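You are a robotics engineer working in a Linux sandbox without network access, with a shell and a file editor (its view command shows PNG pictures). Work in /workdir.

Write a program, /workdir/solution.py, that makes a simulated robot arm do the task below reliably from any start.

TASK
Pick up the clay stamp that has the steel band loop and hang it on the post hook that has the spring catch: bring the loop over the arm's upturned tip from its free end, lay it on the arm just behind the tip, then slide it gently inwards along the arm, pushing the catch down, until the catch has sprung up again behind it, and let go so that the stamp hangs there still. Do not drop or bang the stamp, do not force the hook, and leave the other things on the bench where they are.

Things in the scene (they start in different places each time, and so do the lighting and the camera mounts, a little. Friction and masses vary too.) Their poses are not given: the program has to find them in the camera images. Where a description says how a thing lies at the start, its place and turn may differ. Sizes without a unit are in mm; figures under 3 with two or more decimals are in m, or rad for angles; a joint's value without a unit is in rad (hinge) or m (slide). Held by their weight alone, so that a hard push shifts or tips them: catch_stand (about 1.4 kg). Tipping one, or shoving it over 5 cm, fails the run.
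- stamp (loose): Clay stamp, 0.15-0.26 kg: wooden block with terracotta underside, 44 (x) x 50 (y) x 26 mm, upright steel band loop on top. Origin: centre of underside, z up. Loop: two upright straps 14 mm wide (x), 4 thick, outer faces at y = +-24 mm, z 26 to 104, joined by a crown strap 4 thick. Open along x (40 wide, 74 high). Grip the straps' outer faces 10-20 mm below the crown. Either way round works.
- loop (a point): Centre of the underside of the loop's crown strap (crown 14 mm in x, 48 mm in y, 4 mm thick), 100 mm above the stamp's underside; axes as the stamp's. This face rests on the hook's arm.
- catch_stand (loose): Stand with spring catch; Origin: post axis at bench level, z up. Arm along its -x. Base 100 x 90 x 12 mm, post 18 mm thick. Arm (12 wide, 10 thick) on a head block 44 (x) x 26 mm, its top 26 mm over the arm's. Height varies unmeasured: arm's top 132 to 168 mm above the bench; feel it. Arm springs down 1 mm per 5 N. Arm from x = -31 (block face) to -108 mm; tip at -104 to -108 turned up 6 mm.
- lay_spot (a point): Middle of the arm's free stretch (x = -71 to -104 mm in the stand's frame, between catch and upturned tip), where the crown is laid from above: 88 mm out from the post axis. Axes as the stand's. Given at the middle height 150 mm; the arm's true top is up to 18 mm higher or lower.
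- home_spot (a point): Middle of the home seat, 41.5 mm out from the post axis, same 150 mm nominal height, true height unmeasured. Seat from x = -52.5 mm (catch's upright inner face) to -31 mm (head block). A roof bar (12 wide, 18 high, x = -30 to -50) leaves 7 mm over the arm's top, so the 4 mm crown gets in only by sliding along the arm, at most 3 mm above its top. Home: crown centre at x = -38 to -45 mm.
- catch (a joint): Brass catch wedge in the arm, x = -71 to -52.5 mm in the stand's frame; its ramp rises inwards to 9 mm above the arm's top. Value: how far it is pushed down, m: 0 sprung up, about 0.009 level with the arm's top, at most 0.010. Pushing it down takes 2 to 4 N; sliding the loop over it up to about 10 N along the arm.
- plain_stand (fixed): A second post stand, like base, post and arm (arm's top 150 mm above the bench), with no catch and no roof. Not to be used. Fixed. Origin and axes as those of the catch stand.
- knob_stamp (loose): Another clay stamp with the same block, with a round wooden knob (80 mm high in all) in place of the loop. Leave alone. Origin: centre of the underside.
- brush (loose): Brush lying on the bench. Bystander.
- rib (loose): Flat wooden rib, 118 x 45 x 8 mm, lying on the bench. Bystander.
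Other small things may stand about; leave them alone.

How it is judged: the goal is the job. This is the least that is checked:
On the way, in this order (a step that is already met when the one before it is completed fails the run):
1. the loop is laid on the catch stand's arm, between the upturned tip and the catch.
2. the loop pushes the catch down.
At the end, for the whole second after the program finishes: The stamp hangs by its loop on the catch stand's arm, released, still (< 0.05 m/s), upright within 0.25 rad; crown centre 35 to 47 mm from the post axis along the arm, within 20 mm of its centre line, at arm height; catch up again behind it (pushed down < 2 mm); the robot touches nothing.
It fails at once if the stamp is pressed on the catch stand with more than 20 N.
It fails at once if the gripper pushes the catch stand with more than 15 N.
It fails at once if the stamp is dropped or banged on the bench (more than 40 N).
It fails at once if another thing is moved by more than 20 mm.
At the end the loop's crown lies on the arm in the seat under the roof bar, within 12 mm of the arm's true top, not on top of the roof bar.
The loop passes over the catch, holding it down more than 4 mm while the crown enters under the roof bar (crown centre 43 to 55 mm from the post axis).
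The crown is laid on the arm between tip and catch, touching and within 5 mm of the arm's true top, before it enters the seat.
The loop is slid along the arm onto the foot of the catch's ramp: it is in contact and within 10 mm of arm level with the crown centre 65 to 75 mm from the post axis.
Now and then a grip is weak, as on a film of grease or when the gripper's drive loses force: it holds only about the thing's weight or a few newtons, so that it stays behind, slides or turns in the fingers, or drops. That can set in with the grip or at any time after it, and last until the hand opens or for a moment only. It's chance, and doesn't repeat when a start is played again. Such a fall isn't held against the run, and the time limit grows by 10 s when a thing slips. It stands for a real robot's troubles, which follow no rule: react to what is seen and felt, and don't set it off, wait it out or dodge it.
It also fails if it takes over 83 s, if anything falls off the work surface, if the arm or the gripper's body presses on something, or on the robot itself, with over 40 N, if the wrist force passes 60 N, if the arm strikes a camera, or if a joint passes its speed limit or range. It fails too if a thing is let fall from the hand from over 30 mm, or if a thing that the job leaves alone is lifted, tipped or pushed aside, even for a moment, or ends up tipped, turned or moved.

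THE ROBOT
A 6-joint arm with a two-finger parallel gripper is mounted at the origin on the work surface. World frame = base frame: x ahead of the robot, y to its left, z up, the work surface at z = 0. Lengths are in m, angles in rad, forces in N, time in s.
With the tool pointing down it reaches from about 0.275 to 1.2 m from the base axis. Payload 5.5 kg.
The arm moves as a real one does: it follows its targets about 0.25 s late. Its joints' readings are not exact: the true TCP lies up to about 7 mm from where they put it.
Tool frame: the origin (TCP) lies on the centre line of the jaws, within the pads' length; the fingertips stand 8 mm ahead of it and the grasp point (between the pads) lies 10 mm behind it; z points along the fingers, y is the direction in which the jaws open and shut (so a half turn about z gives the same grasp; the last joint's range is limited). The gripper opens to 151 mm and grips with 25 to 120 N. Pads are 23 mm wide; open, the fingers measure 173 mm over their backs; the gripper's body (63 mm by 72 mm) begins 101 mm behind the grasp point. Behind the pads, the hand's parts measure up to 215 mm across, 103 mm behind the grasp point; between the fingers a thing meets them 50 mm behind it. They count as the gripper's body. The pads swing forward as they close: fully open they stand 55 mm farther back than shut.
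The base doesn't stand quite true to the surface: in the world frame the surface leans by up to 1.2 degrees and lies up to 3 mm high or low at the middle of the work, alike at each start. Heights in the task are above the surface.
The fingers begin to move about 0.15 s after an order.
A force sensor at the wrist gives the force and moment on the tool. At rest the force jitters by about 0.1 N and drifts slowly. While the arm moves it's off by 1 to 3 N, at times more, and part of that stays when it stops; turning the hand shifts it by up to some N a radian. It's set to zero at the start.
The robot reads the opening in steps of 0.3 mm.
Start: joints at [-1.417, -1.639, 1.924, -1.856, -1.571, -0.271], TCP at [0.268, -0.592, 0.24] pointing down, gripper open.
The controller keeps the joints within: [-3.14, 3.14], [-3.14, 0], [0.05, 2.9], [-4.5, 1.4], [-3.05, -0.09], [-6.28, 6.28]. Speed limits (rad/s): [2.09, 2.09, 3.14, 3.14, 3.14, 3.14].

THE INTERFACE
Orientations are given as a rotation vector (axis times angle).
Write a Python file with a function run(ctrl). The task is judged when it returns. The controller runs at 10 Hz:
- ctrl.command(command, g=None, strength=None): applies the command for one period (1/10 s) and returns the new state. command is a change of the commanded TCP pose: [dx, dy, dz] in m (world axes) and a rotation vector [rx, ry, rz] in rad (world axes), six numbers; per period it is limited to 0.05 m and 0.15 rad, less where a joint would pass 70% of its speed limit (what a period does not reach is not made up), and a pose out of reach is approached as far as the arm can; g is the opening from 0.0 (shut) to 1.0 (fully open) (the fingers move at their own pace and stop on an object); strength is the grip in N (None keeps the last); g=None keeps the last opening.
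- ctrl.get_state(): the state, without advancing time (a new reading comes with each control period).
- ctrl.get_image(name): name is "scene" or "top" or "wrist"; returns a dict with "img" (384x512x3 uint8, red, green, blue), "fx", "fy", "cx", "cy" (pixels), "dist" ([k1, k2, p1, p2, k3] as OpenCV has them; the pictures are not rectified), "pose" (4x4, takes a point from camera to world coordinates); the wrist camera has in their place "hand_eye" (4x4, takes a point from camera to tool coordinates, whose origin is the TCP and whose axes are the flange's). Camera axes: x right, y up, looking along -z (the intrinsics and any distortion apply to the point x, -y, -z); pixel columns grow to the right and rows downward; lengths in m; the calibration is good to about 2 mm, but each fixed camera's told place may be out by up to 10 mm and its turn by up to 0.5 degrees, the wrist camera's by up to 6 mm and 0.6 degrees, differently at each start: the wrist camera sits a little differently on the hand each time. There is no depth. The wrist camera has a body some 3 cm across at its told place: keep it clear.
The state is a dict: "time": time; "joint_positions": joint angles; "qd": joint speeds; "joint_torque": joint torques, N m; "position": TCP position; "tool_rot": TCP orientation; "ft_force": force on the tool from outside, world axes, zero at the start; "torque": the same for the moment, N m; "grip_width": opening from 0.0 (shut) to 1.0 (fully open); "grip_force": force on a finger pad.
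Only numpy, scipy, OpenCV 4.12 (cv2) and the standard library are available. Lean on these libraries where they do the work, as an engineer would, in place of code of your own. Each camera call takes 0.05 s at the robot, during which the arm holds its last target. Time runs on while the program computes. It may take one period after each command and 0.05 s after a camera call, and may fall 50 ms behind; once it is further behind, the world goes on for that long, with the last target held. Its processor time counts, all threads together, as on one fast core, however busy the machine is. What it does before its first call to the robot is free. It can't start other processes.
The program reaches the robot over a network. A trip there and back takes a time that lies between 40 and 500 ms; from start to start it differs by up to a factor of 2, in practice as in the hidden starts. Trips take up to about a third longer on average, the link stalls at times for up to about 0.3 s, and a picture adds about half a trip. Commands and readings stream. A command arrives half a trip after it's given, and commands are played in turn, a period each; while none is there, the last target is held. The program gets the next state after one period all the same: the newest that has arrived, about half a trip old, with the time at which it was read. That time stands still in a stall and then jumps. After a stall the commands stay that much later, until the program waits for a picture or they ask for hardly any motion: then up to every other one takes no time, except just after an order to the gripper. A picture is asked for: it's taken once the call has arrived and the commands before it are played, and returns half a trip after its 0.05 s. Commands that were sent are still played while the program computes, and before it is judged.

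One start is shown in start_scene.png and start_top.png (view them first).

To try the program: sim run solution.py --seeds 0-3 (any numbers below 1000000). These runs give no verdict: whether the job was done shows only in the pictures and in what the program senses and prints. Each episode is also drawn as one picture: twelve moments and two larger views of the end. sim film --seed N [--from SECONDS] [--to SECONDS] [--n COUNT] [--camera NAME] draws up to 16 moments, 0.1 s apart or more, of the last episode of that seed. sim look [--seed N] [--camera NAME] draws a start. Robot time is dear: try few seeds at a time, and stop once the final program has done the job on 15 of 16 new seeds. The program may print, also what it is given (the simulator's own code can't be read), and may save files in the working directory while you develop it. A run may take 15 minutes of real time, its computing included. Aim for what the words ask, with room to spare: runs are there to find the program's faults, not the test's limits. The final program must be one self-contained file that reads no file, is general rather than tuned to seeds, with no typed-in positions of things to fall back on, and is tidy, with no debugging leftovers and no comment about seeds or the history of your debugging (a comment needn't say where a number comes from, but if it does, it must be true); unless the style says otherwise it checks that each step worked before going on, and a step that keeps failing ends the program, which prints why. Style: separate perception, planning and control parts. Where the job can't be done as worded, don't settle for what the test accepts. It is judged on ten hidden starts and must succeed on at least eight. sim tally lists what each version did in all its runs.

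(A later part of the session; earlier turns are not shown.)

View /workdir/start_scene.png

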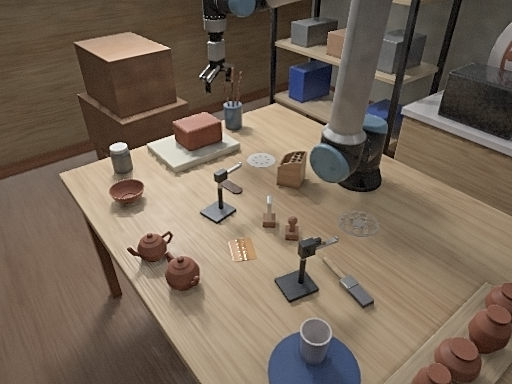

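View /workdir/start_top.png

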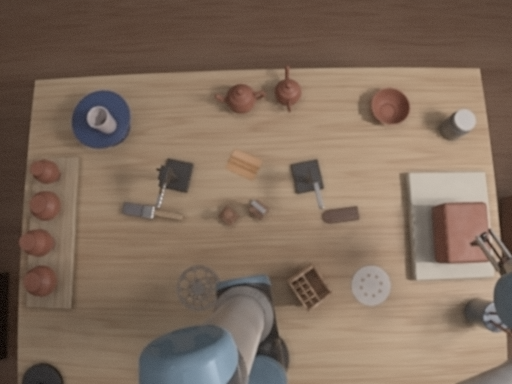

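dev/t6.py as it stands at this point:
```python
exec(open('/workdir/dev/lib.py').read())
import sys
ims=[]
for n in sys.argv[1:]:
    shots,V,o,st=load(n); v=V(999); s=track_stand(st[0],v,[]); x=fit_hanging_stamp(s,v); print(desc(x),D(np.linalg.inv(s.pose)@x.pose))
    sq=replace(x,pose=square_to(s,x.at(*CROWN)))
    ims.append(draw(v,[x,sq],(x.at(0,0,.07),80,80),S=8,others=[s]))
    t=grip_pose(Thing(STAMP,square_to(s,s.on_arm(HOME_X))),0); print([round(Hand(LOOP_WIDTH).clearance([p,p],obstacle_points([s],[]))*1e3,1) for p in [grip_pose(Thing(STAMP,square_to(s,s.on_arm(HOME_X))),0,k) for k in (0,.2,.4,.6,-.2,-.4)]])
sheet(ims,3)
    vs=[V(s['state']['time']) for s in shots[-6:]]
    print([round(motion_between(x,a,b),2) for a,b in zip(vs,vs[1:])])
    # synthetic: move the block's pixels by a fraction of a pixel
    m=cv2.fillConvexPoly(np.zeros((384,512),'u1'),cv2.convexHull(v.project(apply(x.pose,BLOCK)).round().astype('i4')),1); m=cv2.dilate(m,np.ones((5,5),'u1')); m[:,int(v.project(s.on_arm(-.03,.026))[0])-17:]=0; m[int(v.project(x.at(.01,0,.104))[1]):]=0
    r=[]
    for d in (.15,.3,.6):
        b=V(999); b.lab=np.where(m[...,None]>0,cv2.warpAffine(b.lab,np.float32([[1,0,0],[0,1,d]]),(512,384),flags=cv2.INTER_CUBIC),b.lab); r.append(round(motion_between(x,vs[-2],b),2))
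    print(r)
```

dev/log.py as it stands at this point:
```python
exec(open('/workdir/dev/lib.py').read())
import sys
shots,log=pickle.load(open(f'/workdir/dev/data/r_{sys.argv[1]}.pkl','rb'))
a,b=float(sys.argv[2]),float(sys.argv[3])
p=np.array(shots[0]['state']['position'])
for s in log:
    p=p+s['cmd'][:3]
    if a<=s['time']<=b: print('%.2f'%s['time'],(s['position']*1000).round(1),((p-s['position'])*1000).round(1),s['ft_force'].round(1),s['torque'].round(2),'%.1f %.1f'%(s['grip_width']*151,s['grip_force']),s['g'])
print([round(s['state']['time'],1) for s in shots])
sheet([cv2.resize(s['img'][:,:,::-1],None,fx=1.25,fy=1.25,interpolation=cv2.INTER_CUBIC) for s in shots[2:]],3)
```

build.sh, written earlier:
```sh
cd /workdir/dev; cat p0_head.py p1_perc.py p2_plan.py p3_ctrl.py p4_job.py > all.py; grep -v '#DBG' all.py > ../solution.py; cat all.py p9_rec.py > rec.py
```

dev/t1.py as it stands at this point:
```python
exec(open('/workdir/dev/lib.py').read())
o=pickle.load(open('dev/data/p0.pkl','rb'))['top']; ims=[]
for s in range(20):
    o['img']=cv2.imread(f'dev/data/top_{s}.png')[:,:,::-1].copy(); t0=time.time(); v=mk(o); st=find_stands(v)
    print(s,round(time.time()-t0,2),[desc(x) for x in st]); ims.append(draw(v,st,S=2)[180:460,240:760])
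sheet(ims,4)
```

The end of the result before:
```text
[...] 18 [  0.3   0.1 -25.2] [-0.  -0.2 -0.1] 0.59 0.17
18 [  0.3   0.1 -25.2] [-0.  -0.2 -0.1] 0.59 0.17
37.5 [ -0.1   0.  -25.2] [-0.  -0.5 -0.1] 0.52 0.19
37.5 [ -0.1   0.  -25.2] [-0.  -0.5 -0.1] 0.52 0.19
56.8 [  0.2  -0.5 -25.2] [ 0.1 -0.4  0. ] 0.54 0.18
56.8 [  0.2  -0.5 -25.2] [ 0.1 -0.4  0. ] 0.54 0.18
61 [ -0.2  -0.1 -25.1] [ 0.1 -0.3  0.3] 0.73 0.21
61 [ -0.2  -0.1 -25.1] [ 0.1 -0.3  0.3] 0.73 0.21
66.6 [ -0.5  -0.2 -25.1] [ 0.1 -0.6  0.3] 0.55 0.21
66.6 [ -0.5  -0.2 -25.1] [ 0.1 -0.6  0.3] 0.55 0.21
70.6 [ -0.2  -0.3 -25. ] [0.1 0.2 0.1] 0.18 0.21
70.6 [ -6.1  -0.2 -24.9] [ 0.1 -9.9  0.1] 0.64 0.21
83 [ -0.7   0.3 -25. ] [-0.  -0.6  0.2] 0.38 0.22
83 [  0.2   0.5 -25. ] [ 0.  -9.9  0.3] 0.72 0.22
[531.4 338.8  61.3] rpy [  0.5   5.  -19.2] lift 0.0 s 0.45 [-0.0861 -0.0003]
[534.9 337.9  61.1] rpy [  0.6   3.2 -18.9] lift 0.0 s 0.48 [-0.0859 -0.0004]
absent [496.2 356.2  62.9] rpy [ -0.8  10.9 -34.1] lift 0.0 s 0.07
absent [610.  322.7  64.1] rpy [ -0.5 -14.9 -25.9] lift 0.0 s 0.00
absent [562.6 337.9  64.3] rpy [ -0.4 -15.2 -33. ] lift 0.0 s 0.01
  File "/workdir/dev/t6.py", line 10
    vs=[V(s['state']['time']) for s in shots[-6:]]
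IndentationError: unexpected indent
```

```bash
cd /workdir; export OMP_NUM_THREADS=1; sed -i '/^sheet/d' dev/t6.py; python3 dev/t6.py 0.3374_0 0.3186_0; sh dev/build.sh; sim run dev/rec.py --seeds 4-6
```

```text
[560.7 259.4  44.3] rpy [-1.1  0.5 11.9] lift 0.0 s 0.51 [-0.4  0.1  0.7]
[np.float64(9.0), np.float64(9.1), np.float64(9.7), np.float64(11.0), np.float64(5.1), np.float64(0.6)]
[np.float32(1.98), np.float32(1.4), np.float32(1.29), np.float32(1.2), np.float32(1.26)]
[np.float32(1.49), np.float32(2.16), np.float32(3.45)]
[ 647.  -229.1   47.5] rpy [-0.9  0.4 11.6] lift 0.0 s 0.40 [-0.1  0.3  0.3]
[np.float64(9.0), np.float64(9.1), np.float64(9.7), np.float64(11.0), np.float64(5.1), np.float64(0.6)]
[np.float32(1.12), np.float32(0.83), np.float32(2.68), np.float32(0.76), np.float32(0.72)]
[np.float32(0.72), np.float32(0.86), np.float32(1.17)]
seed 4: ran (54.3 s, 2.38 s of it while the program computed)
  peaks (forces smoothed over 0.04 s; joint_speed as a share of its limit): {'wrist_N': 6.41, 'joint_speed': 0.34}
  printed:
      3.7 s  stands [(array([0.594, 0.128, 0.   ]), 0.6, 34), (array([ 0.579, -0.344, -0.   ]), 0.45, 11)]
      7.7 s   0.50 35 [ -0.7   0.3 -16.8]
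      7.7 s  catch stand at [ 0.596  0.13  -0.003], arm's top at z = 0.148
      7.9 s  stamp 0.40 knobs [(array([0.497, 0.084]), 0.65), (array([ 0.412, -0.304]), 0.49)]
     10.3 s  high [ 0.4854 -0.0049 -0.0031] 0.48
     13.2 s  low [ 0.4849 -0.005  -0.0007] 0.53 tilt 0.0 [-0.4  0.5  0.1]
     13.2 s  stamp at [ 0.485 -0.005 -0.001]
     18.0 s  held [  0.1   0.2 -25.1] [-0.   0.6  0.1] s 0.69 shift 0.4 crown [ -69.5 -163.2] stand [513.4 156.6 148. ] [ -0.7   0.3 -16.8] 0.50 grip 41.6
     18.2 s  path [array([0.395, 0.084, 0.135]), array([0.464, 0.172, 0.141])]
     21.7 s  held [  0.3   0.2 -25.2] [0.  0.5 0. ] s 0.60 shift 0.3 crown [-148.8   -1. ] stand [514.5 155.7 148. ] [ -0.7   0.3 -16.6] 0.41 grip 41.6
     27.7 s  crown laid on the arm, +1.0 mm from the height seen
     28.1 s  held [  0.3   0.5 -25.4] [-0.   0.6  0.1] s 0.52 shift 0.3 crown [-87.6  -0.3] stand [513.7 155.8 148. ] [ -0.6   0.2 -16.9] 0.54 grip 41.9
     31.9 s  held [  0.2   0.3 -25.4] [0.  0.5 0.2] s 0.59 shift 0.2 crown [-61.2  -0.1] stand [513.6 155.9 147.9] [ -0.5   0.2 -16.9] 0.59 grip 41.9
     35.0 s  held [  0.1   0.3 -25.5] [-0.   6.5  0.1] s 0.68 shift 5.4 crown [-41.7  -0.1] stand [513.5 155.9 147.9] [ -0.5   0.1 -16.9] 0.54 grip 41.7
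     35.0 s  squaring
     38.5 s  hanging -41.4 -0.0 0.59 [-0.2 -2.8  0.5]
     38.8 s  motion 3.01
     39.1 s  motion 3.79
     39.4 s  motion 3.19
     39.6 s  motion 2.97
     39.9 s  motion 5.55
     40.1 s  motion 4.34
     40.5 s  motion 2.60
     40.7 s  motion 3.97
     41.0 s  motion 3.58
     41.2 s  motion 4.84
     41.5 s  motion 4.10
     41.8 s  motion 3.44
     42.0 s  motion 2.19
     42.2 s  motion 4.17
     42.5 s  motion 6.36
     42.7 s  motion 4.74
     43.0 s  motion 4.06
     43.2 s  motion 2.51
     43.4 s  motion 4.58
     43.7 s  motion 4.78
     44.0 s  motion 3.35
     44.2 s  motion 5.20
     44.4 s  motion 3.93
     44.7 s  motion 1.67
     44.9 s  motion 1.12
     45.2 s  motion 2.82
     45.4 s  motion 1.41
     45.7 s  motion 2.70
     45.9 s  motion 1.29
     46.1 s  motion 2.66
     46.4 s  motion 2.40
     46.6 s  motion 4.37
     46.9 s  motion 3.10
     47.1 s  motion 4.87
     47.5 s  motion 3.00
     47.7 s  motion 4.13
     47.9 s  motion 3.53
     48.2 s  motion 4.39
     48.4 s  motion 3.70
     48.7 s  motion 3.66
     48.9 s  motion 4.23
     49.2 s  motion 3.01
     49.4 s  motion 2.61
     49.7 s  motion 2.03
     49.9 s  motion 4.35
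     50.1 s  motion 1.74
     50.4 s  motion 3.20
     50.7 s  motion 3.28
     50.9 s  motion 3.83
     51.2 s  motion 1.57
     51.4 s  motion 1.20
     51.7 s  motion 1.71
     51.9 s  motion 1.28
     52.2 s  motion 0.94
     52.4 s  motion 1.05
     52.7 s  motion 0.87
     52.9 s  motion 1.18
     52.9 s  the stamp hangs behind the catch, 41.4 mm from the post axis, still
    rec 0.3054_0
seed 5: ran (52.04 s, 2.12 s of it while the program computed)
  peaks (forces smoothed over 0.04 s; joint_speed as a share of its limit): {'wrist_N': 6.75, 'joint_speed': 0.35}
  printed:
      3.8 s  stands [(array([ 0.63 , -0.304,  0.   ]), 0.53, 58), (array([ 0.668,  0.189, -0.   ]), 0.5, -6)]
      7.3 s   0.55 47 [-0.9  0.2 -8.7]
      7.3 s  catch stand at [ 0.629 -0.306  0.001], arm's top at z = 0.169
      7.5 s  stamp 0.46 knobs [(array([ 0.5  , -0.063]), 0.75), (array([ 0.257, -0.159]), 0.48), (array([ 0.491, -0.323]), 0.41)]
     10.0 s  high [0.5599 0.0105 0.0011] 0.48
     12.8 s  low [0.5603 0.0106 0.0003] 0.54 tilt 0.0 [  0.6  -0.  140. ]
     12.8 s  stamp at [0.56  0.011 0.   ]
     17.6 s  held [  0.1   0.6 -25.1] [-0.1  0.  -0.2] s 0.72 shift 0.7 crown [-112.8  299.2] stand [ 543.2 -290.3  169.4] [-0.9  0.2 -8.7] 0.55 grip 41.4
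     17.7 s  path [array([ 0.566, -0.055,  0.148]), array([ 0.492, -0.282,  0.164])]
     21.5 s  held [  1.1  -0.  -25.1] [-0.   0.2 -0.2] s 0.59 shift 1.1 crown [-147.1   -1.1] stand [ 543.3 -290.   169.4] [-0.9  0.2 -8.7] 0.47 grip 48.3
     26.2 s  crown laid on the arm, +4.7 mm from the height seen
     26.6 s  held [  1.    0.1 -25. ] [-0.1  0.4 -0.3] s 0.57 shift 0.3 crown [-89.8  -1.2] stand [ 543.3 -289.5  169.3] [-1.   0.2 -8.8] 0.55 grip 48.7
     30.8 s  held [  1.    0.2 -24.9] [-0.1  0.6 -0.3] s 0.62 shift 0.1 crown [-60.9  -1.3] stand [ 543.1 -289.6  169.3] [-1.   0.1 -8.5] 0.64 grip 48.7
     33.7 s  held [  1.    0.3 -25. ] [-0.1  6.  -0.4] s 0.57 shift 4.8 crown [-41.4  -1.3] stand [ 543.  -289.6  169.3] [-1.   0.1 -8.4] 0.57 grip 48.5
     33.7 s  squaring
     37.2 s  hanging -41.2 -0.8 0.64 [ 0.4 -2.4 -0.1]
     37.6 s  motion 3.44
     37.8 s  motion 5.14
     38.0 s  motion 3.07
     38.2 s  motion 2.86
     38.5 s  motion 3.73
     38.6 s  motion 2.90
     38.8 s  motion 3.79
     39.0 s  motion 3.12
     39.3 s  motion 3.11
     39.5 s  motion 4.33
     39.7 s  motion 2.41
     39.9 s  motion 3.71
     40.1 s  motion 3.33
     40.3 s  motion 2.22
     40.5 s  motion 3.64
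     40.7 s  motion 3.66
     40.9 s  motion 2.18
     41.1 s  motion 4.00
     41.3 s  motion 2.84
     41.5 s  motion 3.44
     41.7 s  motion 3.32
     42.0 s  motion 5.48
     42.2 s  motion 4.31
     42.4 s  motion 4.70
     42.6 s  motion 4.54
     42.8 s  motion 3.97
     43.0 s  motion 3.44
     43.2 s  motion 2.88
     43.4 s  motion 3.72
     43.7 s  motion 3.85
     43.9 s  motion 1.86
     44.1 s  motion 3.29
     44.3 s  motion 6.73
     44.5 s  motion 2.26
     44.7 s  motion 5.35
     44.9 s  motion 1.31
     45.1 s  motion 3.60
     45.3 s  motion 1.47
     45.5 s  motion 2.90
     45.7 s  motion 3.48
     45.9 s  motion 4.43
     46.1 s  motion 5.20
     46.3 s  motion 2.77
     46.5 s  motion 4.50
     46.7 s  motion 2.30
     46.9 s  motion 4.31
     47.1 s  motion 7.08
     47.3 s  motion 7.36
     47.5 s  motion 4.18
     47.8 s  motion 4.72
     48.0 s  motion 3.30
     48.2 s  motion 1.80
     48.4 s  motion 3.95
     48.6 s  motion 4.74
     48.8 s  motion 2.27
     49.0 s  motion 1.37
     49.2 s  motion 1.45
     49.4 s  motion 3.11
     49.6 s  motion 2.84
     49.8 s  motion 1.48
     50.1 s  motion 1.19
     50.3 s  motion 1.16
     50.5 s  motion 1.41
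     50.7 s  motion 1.24
     50.7 s  the stamp hangs behind the catch, 41.2 mm from the post axis, still
    rec 0.3154_0
seed 6: ran (19.83 s, 2.23 s of it while the program computed)
  peaks (forces smoothed over 0.04 s; joint_speed as a share of its limit): {'wrist_N': 9.64, 'joint_speed': 0.35}
  printed:
      3.7 s  stands [(array([0.629, 0.126, 0.   ]), 0.53, 32), (array([ 0.652, -0.31 , -0.   ]), 0.4, 1)]
      7.2 s   0.50 36 [-0.5  0.4 -5.1]
      7.2 s  catch stand at [ 0.631  0.128 -0.004], arm's top at z = 0.133
      7.5 s  stamp 0.55 knobs [(array([0.815, 0.067]), 0.84), (array([0.45 , 0.069]), 0.81)]
      9.7 s  high [ 0.5975 -0.1824 -0.0039] 0.42
     12.7 s  low [ 0.5969 -0.1829  0.0038] 0.48 tilt 0.0 [ -0.    0.5 110.5]
     12.7 s  stamp at [ 0.597 -0.183  0.004]
     17.4 s  held [  0.4   0.5 -25.2] [-0.1 -0.2 -0.1] s 0.61 shift 0.8 crown [ -15.3 -304.5] stand [544.3 136.5 132.7] [-0.5  0.4 -5.1] 0.50 grip 42.0
    stopped: there is no clear path to the hook
    rec 0.3409_0
seed 4 drawn, picture: /workdir/pics/film_16_4.png
seed 5 drawn, picture: /workdir/pics/film_16_5.png
seed 6 drawn, picture: /workdir/pics/film_16_6.png
3 run
```

```bash
cd /workdir; cat > dev/t7.py <<'E'
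exec(open('/workdir/dev/lib.py').read())
ims=[]
for n,ts in (('0.3054_0',(31.7,34.8)),('0.3154_0',(30.6,33.5))):
    shots,V,o,st=load(n)
    held=np.linalg.inv(grip_pose(Thing(STAMP,np.eye(4)),0))
    for t in ts:
        v=V(t); e=Thing(STAMP,v.tool@held); o=[track_stand(st[0],v,[e])]
        near=refine(e, [v], [0.003, 0.002, 0.001, 0.01, 0.03, 0.02, 1], o, CROWN); far=fit_held_stamp(e,v,o,True)
        held=np.linalg.inv(v.tool)@near.pose
        print(desc(near),desc(far)); ims.append(draw(v,[near,far],(e.at(0,0,.07),110,100),S=8,others=o))
sheet(ims,2)
E
python3 dev/t7.py
```

View /workdir/dev/v.png

```bash
cd /workdir; cp dev/v.png dev/v1.png; python3 dev/log.py 0.3154_0 17.3 21.6 | cut -c1-110
```

```text
[539.2 147.   48.8] rpy [ -0.7   0.1 -16.4] lift 0.0 s 0.58 [539.2 147.   48.8] rpy [ -0.7   0.1 -16.4] lift 0.0 s 0.58
[559.3 140.9  48.6] rpy [ -0.7  -0.7 -16.5] lift 0.0 s 0.52 [547.5 144.3  49.2] rpy [ -0.7   6.2 -16.6] lift 0.0 s 0.68
[ 570.5 -296.2   73.9] rpy [-1.   0.6 -8.6] lift 0.0 s 0.62 [ 570.5 -296.2   73.9] rpy [-1.   0.6 -8.6] lift 0.0 s 0.62
[ 590.7 -299.1   73.7] rpy [-1.  -0.  -8.8] lift 0.0 s 0.40 [ 580.  -297.6   74.3] rpy [-1.   6.1 -8.9] lift 0.0 s 0.57
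```

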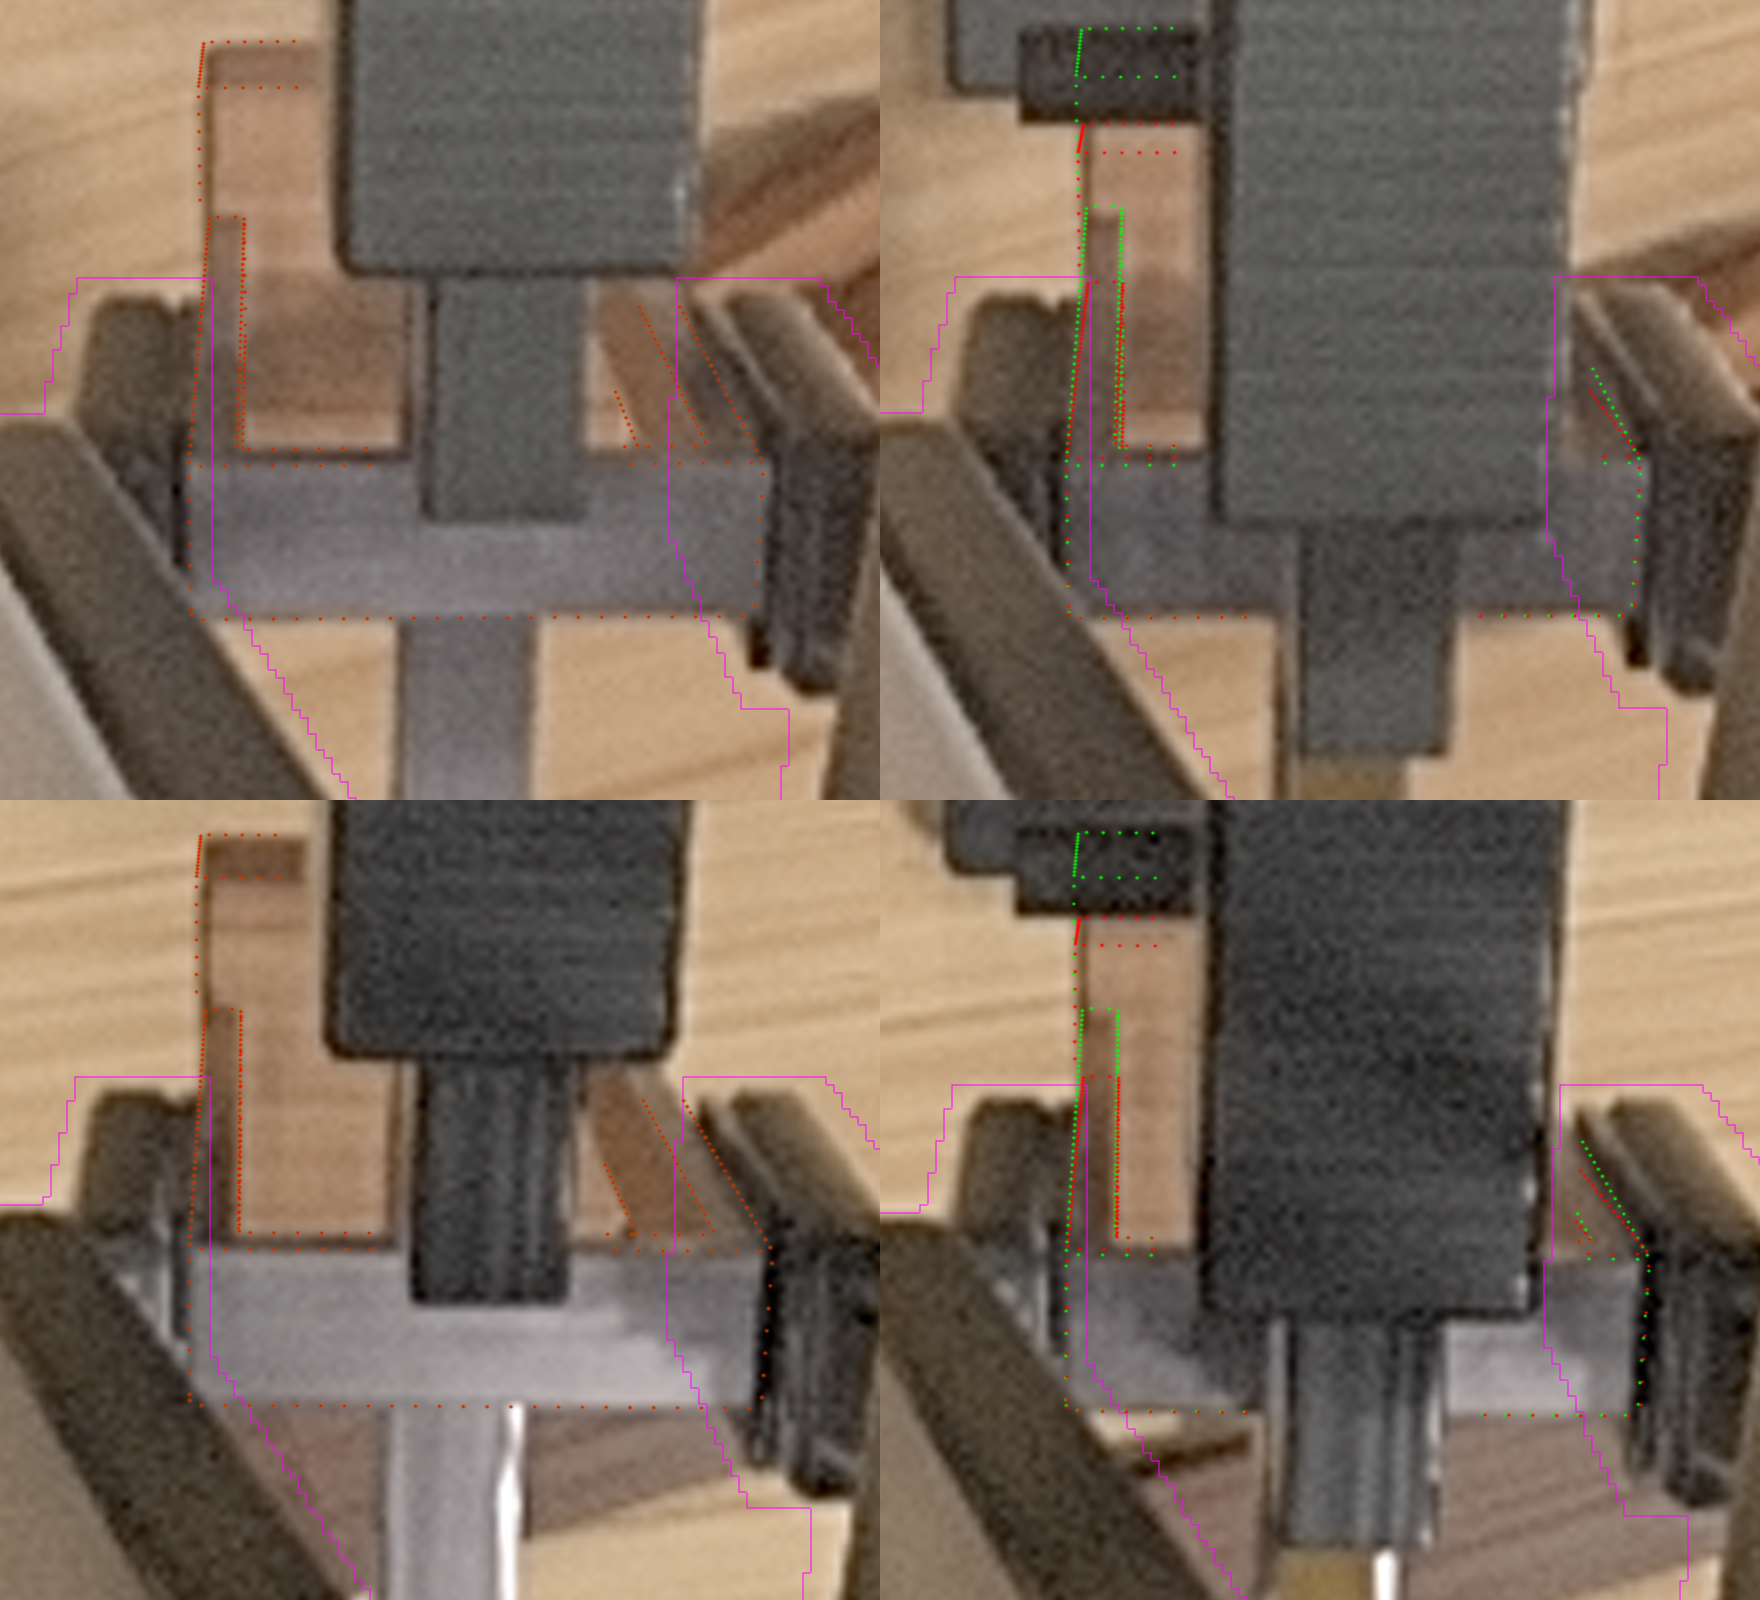

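```text
17.77 [560.8  11.4 130.6] [ 0.3 -1.6  0.5] [ 0.1 -0.  -2.1] [-0.01 -0.01 -0.  ] 47.2 41.4 None
17.87 [560.8  11.3 130.6] [ 0.6 -5.8  1.6] [-0.1 -0.1 -2.4] [-0. -0.  0.] 47.2 41.3 None
17.97 [560.9  10.8 130.8] [  1.1 -11.6   3.1] [ 0.   0.2 -2.2] [ 0.04 -0.   -0.01] 47.8 14.4 None
18.07 [561.    9.2 131.2] [  1.6 -17.8   4.6] [ 0.6 -0.2 -1.8] [ 0.02 -0.02 -0.02] 46.9 48.3 None
18.15 [561.2   6.7 131.8] [  2.1 -24.1   6.2] [-0.4 -0.4 -1.2] [ 0.05 -0.02 -0.  ] 46.9 48.3 None
18.26 [561.6   1.6 133. ] [  2.4 -28.1   7.2] [-0.5  0.5 -2.2] [ 0.04 -0.03 -0.02] 46.9 48.3 None
18.37 [562.2  -5.3 134.8] [  2.5 -29.9   7.7] [-0.9  0.5 -1.3] [ 0.05 -0.01 -0.01] 46.9 48.3 None
18.46 [562.9 -12.3 136.6] [  2.5 -30.8   7.9] [ 1.1 -0.1 -1.2] [ 0.05 -0.03 -0.01] 46.9 48.3 None
18.54 [563.4 -19.1 138.3] [  2.5 -30.3   7.8] [ 1.4 -0.6 -3. ] [ 0.02 -0.03 -0.  ] 46.9 48.3 None
18.65 [564.2 -28.2 140.6] [  2.  -25.5   6.6] [-0.4 -0.6 -2.3] [-0.   -0.01  0.01] 46.9 48.3 None
18.77 [565.  -37.3 142.9] [  1.4 -17.9   4.6] [ 1.4 -1.2 -1.5] [-0.04 -0.05 -0.01] 46.9 48.3 None
18.86 [565.4 -43.5 144.4] [  0.4 -13.4   3.2] [-0.4  0.2 -1.7] [-0.02 -0.05 -0.01] 46.9 48.3 None
18.97 [565.9 -49.  145.8] [ -1.6 -12.6   2.1] [-0.1  0.1 -1.4] [-0.02 -0.04  0.  ] 46.9 48.3 None
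19.07 [565.9 -52.7 146.7] [ -4.1 -16.3   1.9] [-0.1  0.2 -1.8] [ 0.03 -0.06  0.  ] 46.9 48.3 None
19.17 [565.5 -55.7 147.1] [ -6.9 -23.1   2.1] [-0.6  0.1 -1.8] [ 0.12 -0.03  0.02] 46.9 48.3 None
19.27 [564.3 -60.2 147.6] [ -9.6 -30.5   2.5] [ 0.9 -0.1 -1.2] [ 0.14 -0.06 -0.  ] 46.9 48.3 None
19.37 [562.4 -66.5 148.1] [-12.2 -37.7   3. ] [ 1.   1.  -1.7] [ 0.13 -0.09 -0.02] 46.9 48.3 None
19.47 [559.8 -74.9 148.8] [-14.4 -44.2   3.5] [ 0.2  0.7 -1.8] [ 0.09 -0.08  0.  ] 46.9 48.3 None
19.57 [556.5 -85.3 149.6] [-16.4 -49.7   3.8] [ 0.7  0.6 -1.5] [ 0.13 -0.06 -0.01] 46.9 48.3 None
19.66 [553.  -96.5 150.4] [-18.3 -55.1   4.2] [ 0.1  1.5 -1.8] [ 0.1  -0.05  0.01] 46.9 48.3 None
19.77 [ 548.2 -111.3  151.5] [-19.1 -57.3   4.4] [ 0.9  1.6 -2.3] [ 0.11 -0.05 -0.01] 46.9 48.3 None
19.87 [ 543.4 -126.2  152.6] [-19.9 -59.3   4.6] [-0.1  0.7 -0.5] [ 0.07 -0.03  0.01] 46.9 48.3 None
19.97 [ 538.2 -142.1  153.8] [-20.2 -60.    4.6] [ 0.3 -0.3 -2.1] [ 0.05 -0.04  0.01] 46.9 48.3 None
20.04 [ 534.2 -154.3  154.7] [-21.5 -63.7   4.9] [ 0.1 -0.8 -1.3] [ 0.05 -0.03  0.  ] 46.9 48.3 None
20.18 [ 527.  -176.4  156.3] [-19.2 -56.5   4.3] [ 0.7 -1.3 -1.8] [ 0.04 -0.03 -0.01] 46.9 48.3 None
20.27 [ 522.1 -191.4  157.4] [-18.6 -55.    4.2] [ 0.4 -0.8 -1.4] [ 0.02 -0.02  0.  ] 46.9 48.3 None
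20.37 [ 516.8 -207.4  158.6] [-17.3 -50.9   3.9] [ 0.5 -0.5 -1.6] [-0.02 -0.02  0.  ] 46.9 48.3 None
20.46 [ 512.2 -221.3  159.7] [-15.9 -46.7   3.6] [ 0.2 -0.4 -2. ] [-0.01 -0.05 -0.02] 46.9 48.3 None
20.57 [ 507.1 -236.6  160.8] [-13.3 -38.9   3. ] [ 0.3 -0.2 -0.5] [-0.01 -0.03 -0.02] 46.9 48.3 None
20.68 [ 502.6 -250.1  161.8] [-10.2 -30.1   2.4] [-0.4 -2.1 -2.2] [-0.04 -0.01  0.  ] 46.9 48.3 None
20.76 [ 499.5 -259.   162.5] [ -7.8 -22.9   1.8] [ 0.3 -1.4 -2.7] [-0.06 -0.   -0.01] 46.9 48.3 None
20.88 [ 496.1 -268.9  163.2] [ -4.4 -12.9   1.1] [ 0.5 -1.5 -1.4] [-0.08  0.02  0.01] 46.9 48.3 None
20.95 [ 494.6 -273.6  163.5] [-2.8 -8.3  0.8] [ 0.4 -1.3 -0.9] [-0.08  0.01  0.  ] 46.9 48.3 None
21.07 [ 493.  -278.   163.8] [-1.2 -3.8  0.4] [ 0.4 -0.5 -0.9] [-0.04 -0.03 -0.02] 46.9 48.3 None
21.16 [ 492.4 -279.8  164. ] [-0.6 -2.   0.3] [ 0.5 -0.9 -1.3] [-0.02 -0.04 -0.01] 46.9 48.3 None
[0.1, 0.5, 3.6, 5.7, 7.2, 9.8, 10.0, 12.7, 17.4, 21.4, 26.5, 30.6, 33.6, 37.0, 37.6, 37.8, 38.0, 38.2, 38.5, 3
```

```bash
cd /workdir; cat > dev/t8.py <<'E'
exec(open('/workdir/dev/lib.py').read())
for n in ('0.3054_0','0.3154_0','0.3374_0','0.3257_1'):
    shots,V,o,st=load(n); s=st[0]
    vs=[V(x['state']['time']) for x in shots if x['name']=='wrist' and x['state']['time']>5 and np.abs(x['state']['qd']).max()<.015 and np.linalg.norm(x['state']['position'][:2]-s.at(-.08)[:2])<.1][:7]
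    best=[]
    for z in range(140,176,2):
      for y in (25,27,29,31):
        for r in (3,3.5,4):
            m=Model(MM,raised=[box((-r,r),(13,y),(z,z+.5))]); t=replace(s,model=m)
            best.append((search([t],vs,np.zeros((1,3)),[s]).score,z,y,r))
    print(sorted(best)[-3:])
E
python3 dev/t8.py
```

```text
[(np.float64(0.33588204104362746), 160, 27, 3.5), (np.float64(0.3420472939028679), 158, 27, 4), (np.float64(0.3429417858420255), 160, 27, 4)]
[(np.float64(0.22194037580998396), 160, 27, 4), (np.float64(0.22305657286313982), 162, 27, 4), (np.float64(0.22882360433091734), 162, 27, 3.5)]
[(np.float64(0.42570461220357814), 162, 27, 3.5), (np.float64(0.42840361391738946), 164, 27, 4), (np.float64(0.45103010176686475), 162, 27, 4)]
[(np.float64(0.3965460793283567), 168, 25, 3.5), (np.float64(0.41297468559575506), 162, 27, 3.5), (np.float64(0.4145020694178279), 160, 27, 3.5)]
```

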